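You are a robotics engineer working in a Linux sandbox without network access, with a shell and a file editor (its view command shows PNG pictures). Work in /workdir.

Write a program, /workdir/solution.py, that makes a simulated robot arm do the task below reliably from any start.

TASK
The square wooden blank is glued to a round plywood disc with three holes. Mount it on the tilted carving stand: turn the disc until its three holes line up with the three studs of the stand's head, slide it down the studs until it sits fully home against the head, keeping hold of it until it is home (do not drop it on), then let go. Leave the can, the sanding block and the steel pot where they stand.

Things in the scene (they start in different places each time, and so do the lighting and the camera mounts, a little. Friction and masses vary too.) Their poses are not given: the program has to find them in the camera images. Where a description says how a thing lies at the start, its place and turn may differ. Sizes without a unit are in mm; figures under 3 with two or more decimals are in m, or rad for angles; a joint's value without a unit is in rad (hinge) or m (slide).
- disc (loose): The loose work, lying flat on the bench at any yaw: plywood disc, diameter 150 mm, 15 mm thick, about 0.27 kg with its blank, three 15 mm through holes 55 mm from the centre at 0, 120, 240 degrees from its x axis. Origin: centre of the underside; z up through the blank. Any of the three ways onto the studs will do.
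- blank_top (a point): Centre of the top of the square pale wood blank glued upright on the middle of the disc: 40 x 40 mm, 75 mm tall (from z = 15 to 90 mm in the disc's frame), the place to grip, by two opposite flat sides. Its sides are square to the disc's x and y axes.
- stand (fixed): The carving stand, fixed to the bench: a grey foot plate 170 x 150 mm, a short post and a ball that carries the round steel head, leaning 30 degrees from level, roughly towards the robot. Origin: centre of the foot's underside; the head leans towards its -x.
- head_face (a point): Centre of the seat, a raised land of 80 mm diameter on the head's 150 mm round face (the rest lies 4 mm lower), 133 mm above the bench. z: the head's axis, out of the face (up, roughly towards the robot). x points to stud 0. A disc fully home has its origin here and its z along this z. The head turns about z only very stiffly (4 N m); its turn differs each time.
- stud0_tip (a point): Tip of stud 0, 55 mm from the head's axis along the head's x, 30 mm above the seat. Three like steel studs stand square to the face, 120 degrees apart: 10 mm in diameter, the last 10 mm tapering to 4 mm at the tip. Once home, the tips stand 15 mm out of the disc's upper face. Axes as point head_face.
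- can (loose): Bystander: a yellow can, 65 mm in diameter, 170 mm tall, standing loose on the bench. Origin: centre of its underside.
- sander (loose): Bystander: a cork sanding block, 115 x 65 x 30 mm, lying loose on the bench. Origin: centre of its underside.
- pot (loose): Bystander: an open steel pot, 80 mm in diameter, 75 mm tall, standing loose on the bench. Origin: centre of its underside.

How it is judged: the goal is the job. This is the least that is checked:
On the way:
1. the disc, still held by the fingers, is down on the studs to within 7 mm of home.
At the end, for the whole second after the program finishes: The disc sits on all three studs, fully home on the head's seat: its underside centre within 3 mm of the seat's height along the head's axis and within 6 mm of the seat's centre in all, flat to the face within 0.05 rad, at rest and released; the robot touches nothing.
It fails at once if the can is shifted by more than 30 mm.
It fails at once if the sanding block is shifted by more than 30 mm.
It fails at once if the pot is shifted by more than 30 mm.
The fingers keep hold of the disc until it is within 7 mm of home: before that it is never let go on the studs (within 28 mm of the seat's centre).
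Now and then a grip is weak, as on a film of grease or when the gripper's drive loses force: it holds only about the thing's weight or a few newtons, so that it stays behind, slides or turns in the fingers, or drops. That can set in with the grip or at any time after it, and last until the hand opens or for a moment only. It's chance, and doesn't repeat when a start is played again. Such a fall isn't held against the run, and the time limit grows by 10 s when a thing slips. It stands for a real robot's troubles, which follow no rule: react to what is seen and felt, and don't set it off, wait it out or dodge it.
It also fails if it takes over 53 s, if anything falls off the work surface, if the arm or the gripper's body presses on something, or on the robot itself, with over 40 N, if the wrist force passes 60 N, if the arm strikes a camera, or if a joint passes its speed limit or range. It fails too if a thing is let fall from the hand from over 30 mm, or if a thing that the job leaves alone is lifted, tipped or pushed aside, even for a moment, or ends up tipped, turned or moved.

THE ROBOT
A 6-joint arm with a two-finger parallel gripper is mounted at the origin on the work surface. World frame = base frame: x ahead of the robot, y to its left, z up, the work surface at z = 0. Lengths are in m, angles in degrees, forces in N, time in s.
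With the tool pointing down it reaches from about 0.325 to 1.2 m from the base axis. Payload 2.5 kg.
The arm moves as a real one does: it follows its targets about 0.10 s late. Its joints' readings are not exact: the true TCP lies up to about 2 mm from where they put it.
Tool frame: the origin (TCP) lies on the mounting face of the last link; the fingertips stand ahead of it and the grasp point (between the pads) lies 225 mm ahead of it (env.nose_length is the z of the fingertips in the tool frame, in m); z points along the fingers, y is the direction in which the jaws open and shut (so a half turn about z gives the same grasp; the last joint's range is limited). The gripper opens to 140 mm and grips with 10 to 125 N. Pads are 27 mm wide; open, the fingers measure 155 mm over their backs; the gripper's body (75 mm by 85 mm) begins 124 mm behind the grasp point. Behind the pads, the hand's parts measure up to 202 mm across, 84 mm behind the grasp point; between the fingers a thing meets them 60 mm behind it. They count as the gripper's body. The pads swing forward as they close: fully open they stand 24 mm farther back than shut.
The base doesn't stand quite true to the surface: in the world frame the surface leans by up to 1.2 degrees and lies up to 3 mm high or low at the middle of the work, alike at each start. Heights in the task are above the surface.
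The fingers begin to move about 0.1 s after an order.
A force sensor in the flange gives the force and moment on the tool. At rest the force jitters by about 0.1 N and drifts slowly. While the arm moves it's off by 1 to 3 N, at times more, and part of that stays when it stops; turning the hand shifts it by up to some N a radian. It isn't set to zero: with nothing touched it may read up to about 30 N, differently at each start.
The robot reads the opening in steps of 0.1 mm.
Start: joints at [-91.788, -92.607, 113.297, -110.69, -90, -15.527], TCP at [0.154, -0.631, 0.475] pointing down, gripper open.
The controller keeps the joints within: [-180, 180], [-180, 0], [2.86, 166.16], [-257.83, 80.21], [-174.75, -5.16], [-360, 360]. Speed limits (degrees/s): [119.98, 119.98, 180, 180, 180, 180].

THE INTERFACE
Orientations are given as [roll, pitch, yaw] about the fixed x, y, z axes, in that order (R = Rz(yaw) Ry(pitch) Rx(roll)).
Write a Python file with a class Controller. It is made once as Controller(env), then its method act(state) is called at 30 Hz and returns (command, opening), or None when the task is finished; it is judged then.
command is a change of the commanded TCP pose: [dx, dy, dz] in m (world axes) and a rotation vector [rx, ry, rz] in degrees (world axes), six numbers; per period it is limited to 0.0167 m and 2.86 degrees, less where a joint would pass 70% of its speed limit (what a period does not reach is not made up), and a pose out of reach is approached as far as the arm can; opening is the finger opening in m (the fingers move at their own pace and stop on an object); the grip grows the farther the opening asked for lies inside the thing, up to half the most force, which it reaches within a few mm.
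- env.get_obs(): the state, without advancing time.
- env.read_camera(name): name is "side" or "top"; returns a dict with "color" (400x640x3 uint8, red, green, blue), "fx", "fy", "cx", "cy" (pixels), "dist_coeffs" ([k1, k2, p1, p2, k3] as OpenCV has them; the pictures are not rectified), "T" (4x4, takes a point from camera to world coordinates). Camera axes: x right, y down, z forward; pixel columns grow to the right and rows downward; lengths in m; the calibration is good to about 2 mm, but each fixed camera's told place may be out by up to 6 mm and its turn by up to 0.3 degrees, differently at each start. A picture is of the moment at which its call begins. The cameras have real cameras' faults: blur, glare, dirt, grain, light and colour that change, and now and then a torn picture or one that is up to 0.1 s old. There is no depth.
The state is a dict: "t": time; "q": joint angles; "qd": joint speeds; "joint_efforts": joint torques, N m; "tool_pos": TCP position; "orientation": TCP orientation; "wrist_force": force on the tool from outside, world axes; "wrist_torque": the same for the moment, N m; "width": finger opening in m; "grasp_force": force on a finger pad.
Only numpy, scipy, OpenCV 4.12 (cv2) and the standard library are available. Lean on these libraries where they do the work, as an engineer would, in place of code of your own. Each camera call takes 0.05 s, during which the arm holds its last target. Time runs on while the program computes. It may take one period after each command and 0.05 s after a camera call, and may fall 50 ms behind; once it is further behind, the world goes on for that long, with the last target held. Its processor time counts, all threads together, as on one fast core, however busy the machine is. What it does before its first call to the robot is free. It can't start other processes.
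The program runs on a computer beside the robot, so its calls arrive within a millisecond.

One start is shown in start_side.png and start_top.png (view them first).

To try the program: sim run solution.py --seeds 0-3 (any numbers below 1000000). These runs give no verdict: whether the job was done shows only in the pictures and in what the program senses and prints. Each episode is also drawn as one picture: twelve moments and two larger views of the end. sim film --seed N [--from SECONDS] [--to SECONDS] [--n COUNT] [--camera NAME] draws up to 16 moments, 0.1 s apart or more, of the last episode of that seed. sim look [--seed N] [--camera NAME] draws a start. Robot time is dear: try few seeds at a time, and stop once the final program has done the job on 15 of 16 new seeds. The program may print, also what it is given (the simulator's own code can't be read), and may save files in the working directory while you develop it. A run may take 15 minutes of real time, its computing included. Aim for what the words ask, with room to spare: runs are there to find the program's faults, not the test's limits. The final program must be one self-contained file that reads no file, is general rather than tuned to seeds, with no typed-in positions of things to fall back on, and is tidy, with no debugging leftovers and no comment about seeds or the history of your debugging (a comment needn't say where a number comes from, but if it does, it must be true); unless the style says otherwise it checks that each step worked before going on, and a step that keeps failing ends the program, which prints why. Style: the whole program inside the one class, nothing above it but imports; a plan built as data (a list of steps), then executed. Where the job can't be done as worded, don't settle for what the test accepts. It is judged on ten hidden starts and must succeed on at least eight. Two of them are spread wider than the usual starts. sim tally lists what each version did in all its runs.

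View /workdir/start_side.png

View /workdir/start_top.png

```bash
cd /workdir; ls -la; sim --help; nproc; python3 -c "import cv2,scipy,numpy;print(cv2.__version__,scipy.__version__,numpy.__version__)"
```

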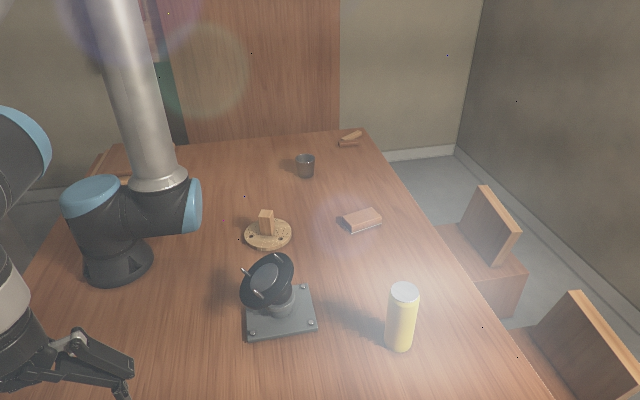

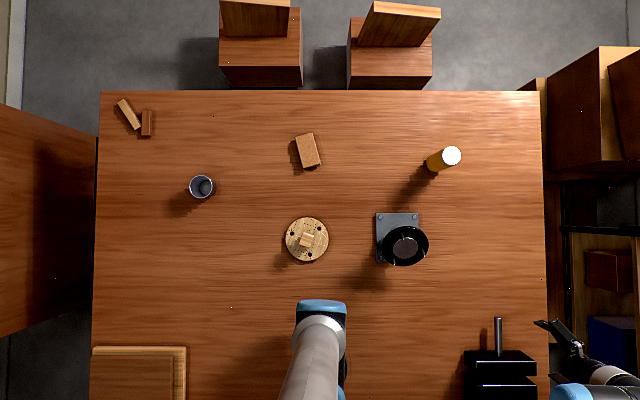

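```text
total 716
drwxr-xr-x  3 agent agent   4096 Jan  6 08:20 .
drwxr-xr-x 23 root  root    4096 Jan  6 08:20 ..
drwxr-xr-x  2 agent agent   4096 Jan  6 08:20 pics
-rw-r--r--  1 agent agent 329234 Jan  1  1970 start_side.png
-rw-r--r--  1 agent agent 387699 Jan  1  1970 start_top.png
usage: sim [-h] {run,look,film,tally} ...

positional arguments:
  {run,look,film,tally}

options:
  -h, --help            show this help message and exit
4
4.12.0 1.16.1 2.3.5
```

```bash
cd /workdir; sim run --help; sim look --help; sim film --help; mkdir -p data; cat > cap.py <<'E'
import numpy as np, pickle, time, os
class Controller:
    def __init__(s, env):
        s.env=env; s.n=0
        print([a for a in dir(env) if not a.startswith('_')], env.nose_length)
    def act(s, st):
        fr={'side':[], 'top':[]}
        print(st)
        for i in range(8):
            for c in fr: fr[c].append(s.env.read_camera(c))
        for c in fr: print(c,{k:v for k,v in fr[c][0].items() if k!='color'})
        print(s.env.get_obs()['t'])
        pickle.dump(fr,open('/workdir/data/cap_%d.pkl'%(time.time()*1000),'wb'))
        return None
E
time sim run cap.py --seeds 0-1; ls -la data pics
```

```text
usage: sim run [-h] [--seeds SEEDS] [--film] program

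positional arguments:
  program

options:
  -h, --help     show this help message and exit
  --seeds SEEDS
  --film
usage: sim look [-h] [--seed SEED] [--camera CAMERA]

options:
  -h, --help       show this help message and exit
  --seed SEED
  --camera CAMERA
usage: sim film [-h] [--seed SEED] [--from START] [--to STOP] [--n N]
                [--camera CAMERA]

options:
  -h, --help       show this help message and exit
  --seed SEED
  --from START
  --to STOP
  --n N
  --camera CAMERA
seed 0: ran (2.1 s)
  peaks (forces smoothed over 0.04 s; joint_speed as a share of its limit): {'wrist_N': 0.03, 'joint_speed': 0.0}
  printed:
    ['Unreachable', 'get_obs', 'nose_length', 'read_camera'] 0.2439
    {'t': 0.0, 'q': array([ -91.78812608,  -92.60731989,  113.29722203, -110.68961622,
            -90.00017367,  -15.52790226]), 'qd': array([ 0.03763548, -0.0050588 , -0.13508886, -0.02892658, -0.10031636,
           -0.01584264]), 'joint_efforts': array([-3.69330446e-01, -3.94351905e+01, -4.48408552e+01, -4.28843129e+00,
            2.26541630e-03,  1.55675321e-03]), 'tool_pos': array([ 0.15437247, -0.63141223,  0.47510881]), 'orientation': array([ 1.79999909e+02,  3.21982245e-04, -7.62602238e+01]), 'wrist_force': array([  5.3452259 ,   9.5981608 , -16.03383686]), 'wrist_torque': array([ 0.33342882, -0.02682706,  0.09569168]), 'grasp_force': 0.0, 'width': 0.140046}
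    side {'fx': 384.49444444444447, 'fy': 384.49444444444447, 'cx': 319.5, 'cy': 199.5, 'dist_coeffs': array([-0.,  0.,  0.,  0.,  0.]), 'T': array([[ 0.983416  , -0.09110556,  0.15682073,  0.43518933],
           [-0.18122748, -0.52719756,  0.83019235, -0.9537018 ],
           [ 0.00704037, -0.84484467, -0.53496535,  0.73624277],
           [ 0.        ,  0.        ,  0.        ,  1.        ]])}
    top {'fx': 366.73, 'fy': 366.79, 'cx': 320.78, 'cy': 191.74, 'dist_coeffs': array([-3.283e-02,  3.659e-02, -2.300e-04,  3.000e-05, -1.260e-02]), 'T': array([[-0.00735049, -0.99743668,  0.07117611,  0.53092104],
           [-0.99994316,  0.00788138,  0.00718088, -0.01702545],
           [-0.00772344, -0.07111928, -0.99743792,  1.264759  ],
           [ 0.        ,  0.        ,  0.        ,  1.        ]])}
    0.8
seed 1: ran (2.1 s)
  peaks (forces smoothed over 0.04 s; joint_speed as a share of its limit): {'wrist_N': 0.03, 'joint_speed': 0.0}
  printed:
    ['Unreachable', 'get_obs', 'nose_length', 'read_camera'] 0.2439
    {'t': 0.0, 'q': array([ -91.78777897,  -92.60700178,  113.29673796, -110.68996173,
            -90.00007562,  -15.52698414]), 'qd': array([-0.03054953,  0.04300688, -0.12054618,  0.00800664,  0.08942124,
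            0.07019119]), 'joint_efforts': array([-3.68445081e-01, -3.94405443e+01, -4.48388345e+01, -4.28782496e+00,
            6.77703848e-03,  3.72565493e-03]), 'tool_pos': array([ 0.15437634, -0.63141632,  0.47511158]), 'orientation': array([ 1.79999867e+02, -1.97073366e-04, -7.62607948e+01]), 'wrist_force': array([ 1.24273907, -9.63173163, -4.14753369]), 'wrist_torque': array([ 0.02539844, -0.00604763,  0.03079041]), 'grasp_force': 0.0, 'width': 0.140046}
    side {'fx': 384.49444444444447, 'fy': 384.49444444444447, 'cx': 319.5, 'cy': 199.5, 'dist_coeffs': array([-0.,  0.,  0.,  0.,  0.]), 'T': array([[ 0.97961871, -0.12857535,  0.1543229 ,  0.43437805],
           [-0.19946416, -0.53206993,  0.82287036, -0.9391872 ],
           [-0.02369027, -0.83688109, -0.54687184,  0.7518792 ],
           [ 0.        ,  0.        ,  0.        ,  1.        ]])}
    top {'fx': 366.73, 'fy': 366.79, 'cx': 320.78, 'cy': 191.74, 'dist_coeffs': array([-3.283e-02,  3.659e-02, -2.300e-04,  3.000e-05, -1.260e-02]), 'T': array([[-0.02047074, -0.99657973,  0.08006112,  0.51249874],
           [-0.99972947,  0.02128822,  0.00937046, -0.00698564],
           [-0.01104277, -0.07984764, -0.99674591,  1.2865474 ],
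           [ 0.        ,  0.        ,  0.        ,  1.        ]])}
    0.8
2 run
data:
total 24024
drwxr-xr-x 2 agent agent     4096 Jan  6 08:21 .
drwxr-xr-x 4 agent agent     4096 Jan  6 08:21 ..
-rw-r--r-- 1 agent agent 12293523 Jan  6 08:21 cap_1799223689062.pkl
-rw-r--r-- 1 agent agent 12293523 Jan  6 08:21 cap_1799223689341.pkl

pics:
total 8
drwxr-xr-x 2 agent agent 4096 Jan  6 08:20 .
drwxr-xr-x 4 agent agent 4096 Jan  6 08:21 ..

real	0m5.204s
user	0m0.023s
sys	0m0.005s
```

```bash
cd /workdir; sim run cap.py --seeds 2-11 | grep seed; i=0; for f in $(ls data/cap_*.pkl); do mv $f data/s$i.pkl; i=$((i+1)); done; ls pics; cat > v.py <<'E'
import pickle,numpy as np,cv2
for c in ['side','top']:
    ims=[pickle.load(open(f'data/s{i}.pkl','rb'))[c][0]['color'][...,::-1] for i in range(12)]
    cv2.imwrite(f'{c}.png',np.vstack([np.hstack(ims[r*3:r*3+3]) for r in range(4)]))
E
python3 v.py
```

View /workdir/side.png

View /workdir/top.png

```text
seed 2: ran (2.1 s)
seed 3: ran (2.1 s)
seed 4: ran (2.1 s)
seed 5: ran (2.1 s)
seed 6: ran (2.1 s)
seed 7: ran (2.1 s)
seed 8: ran (2.1 s)
seed 9: ran (2.1 s)
seed 10: ran (2.1 s)
seed 11: ran (2.1 s)
```

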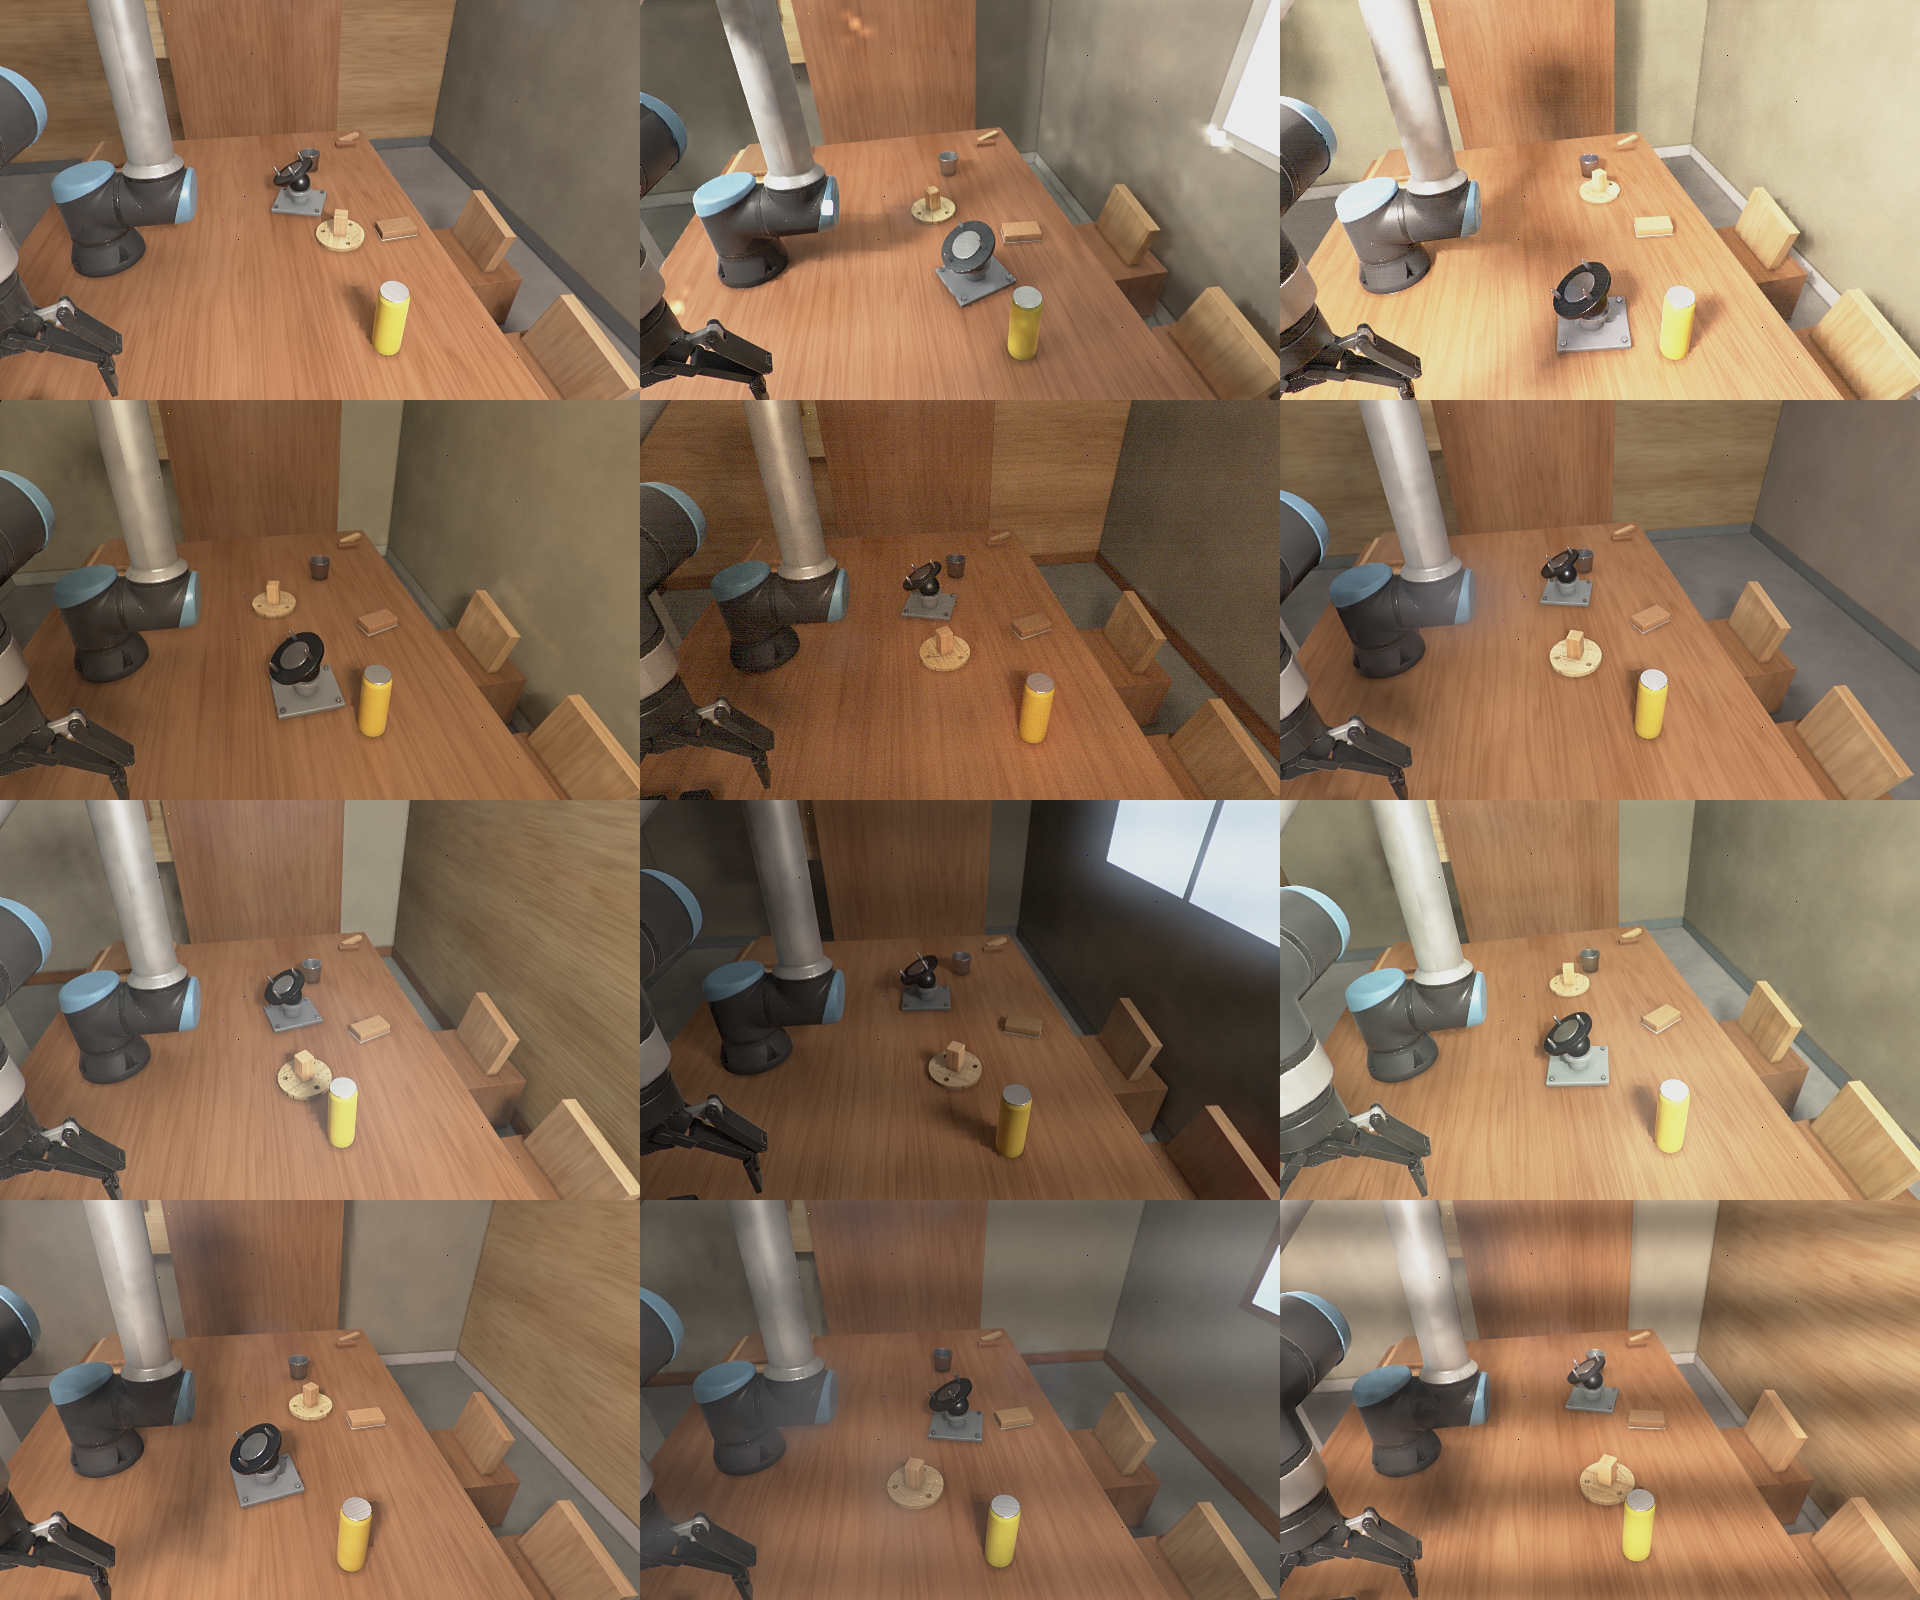

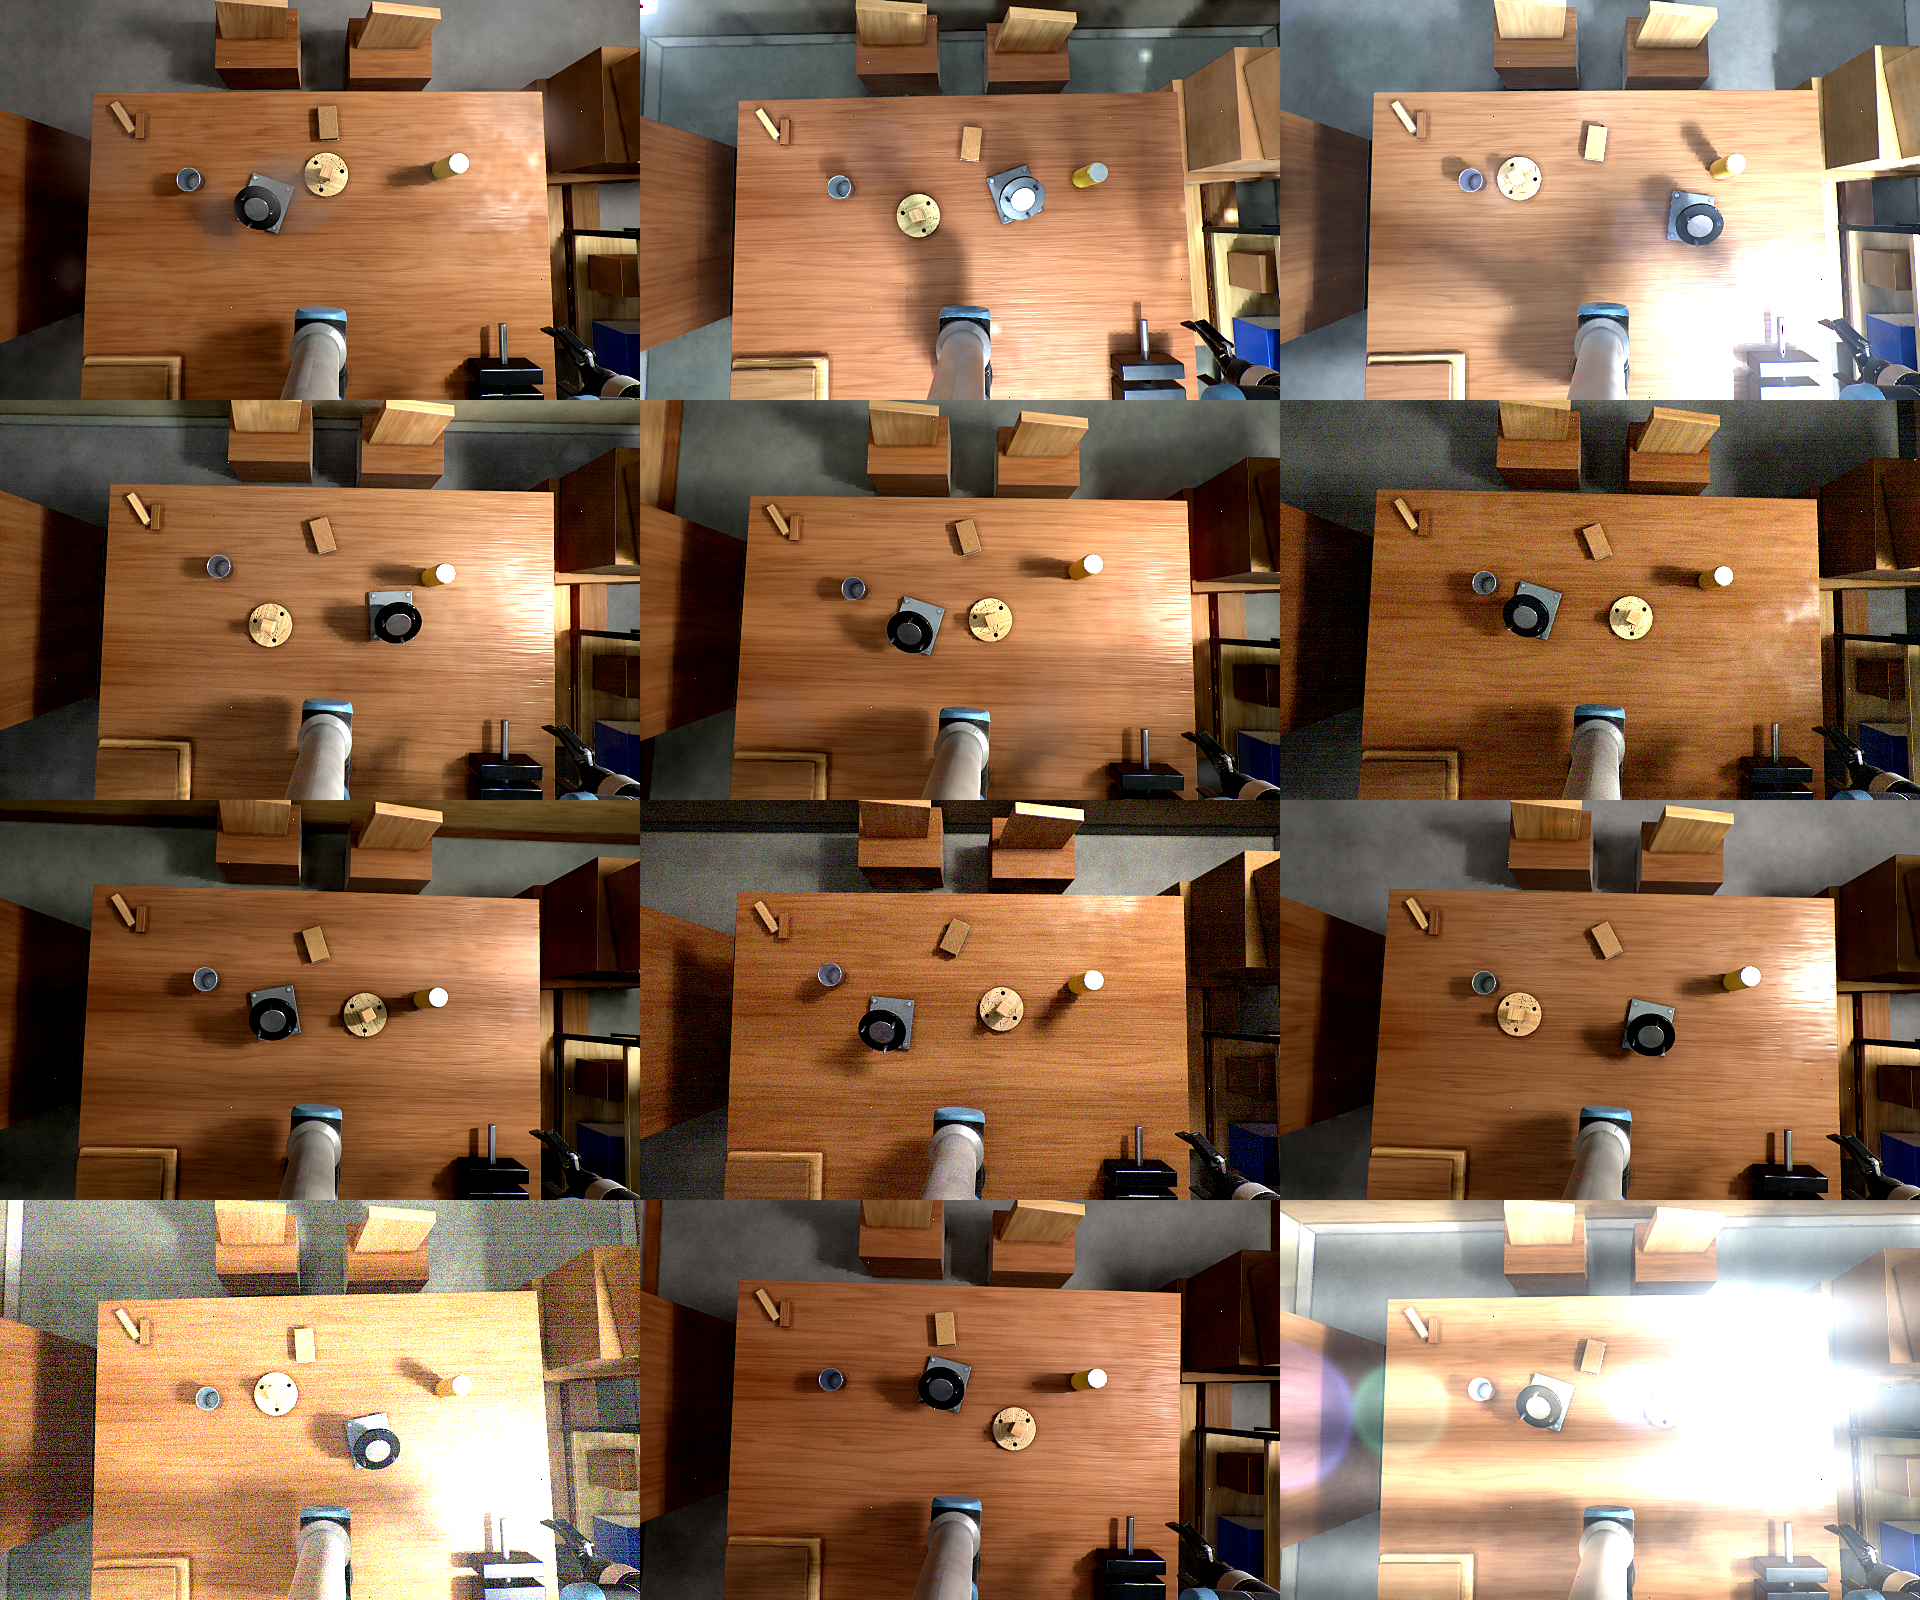

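```bash
cd /workdir; cat > v2.py <<'E'
import pickle,numpy as np,cv2
st={'side':[(297,185),(330,255),(308,300),(300,270),(285,185),(283,175),(288,195),(282,178),(292,243),(260,258),(312,205),(308,180)],
'top':[(262,205),(378,196),(416,220),(395,218),(274,226),(250,212),(274,215),(246,225),(370,230),(374,243),(303,185),(262,203)]}
di={'side':[(340,230),(293,207),(319,188),(274,200),(304,250),(295,253),(304,275),(315,266),(289,181),(310,203),(275,283),(327,278)],
'top':[(326,174),(278,215),(240,178),(270,225),(350,219),(350,217),(365,214),(361,208),(239,213),(275,194),(374,228),(378,208)]}
for nm,P in (('st',st),('di',di)):
  t=[]
  for i in range(12):
    d=pickle.load(open(f'data/s{i}.pkl','rb'))
    for c in ['side','top']:
        im=np.mean([f['color'] for f in d[c]],0)[...,::-1]
        x,y=P[c][i];r=40 if nm=='st' else 32
        t.append(cv2.resize((255*(im[y-r:y+r,x-r:x+r]/255)**(.7 if nm=='st' else 1)).astype(np.uint8),(320,320),interpolation=cv2.INTER_CUBIC))
  cv2.imwrite(nm+'.png',np.vstack([np.hstack(t[r*6:r*6+6]) for r in range(4)]))
E
python3 v2.py
```

View /workdir/st.png

View /workdir/di.png

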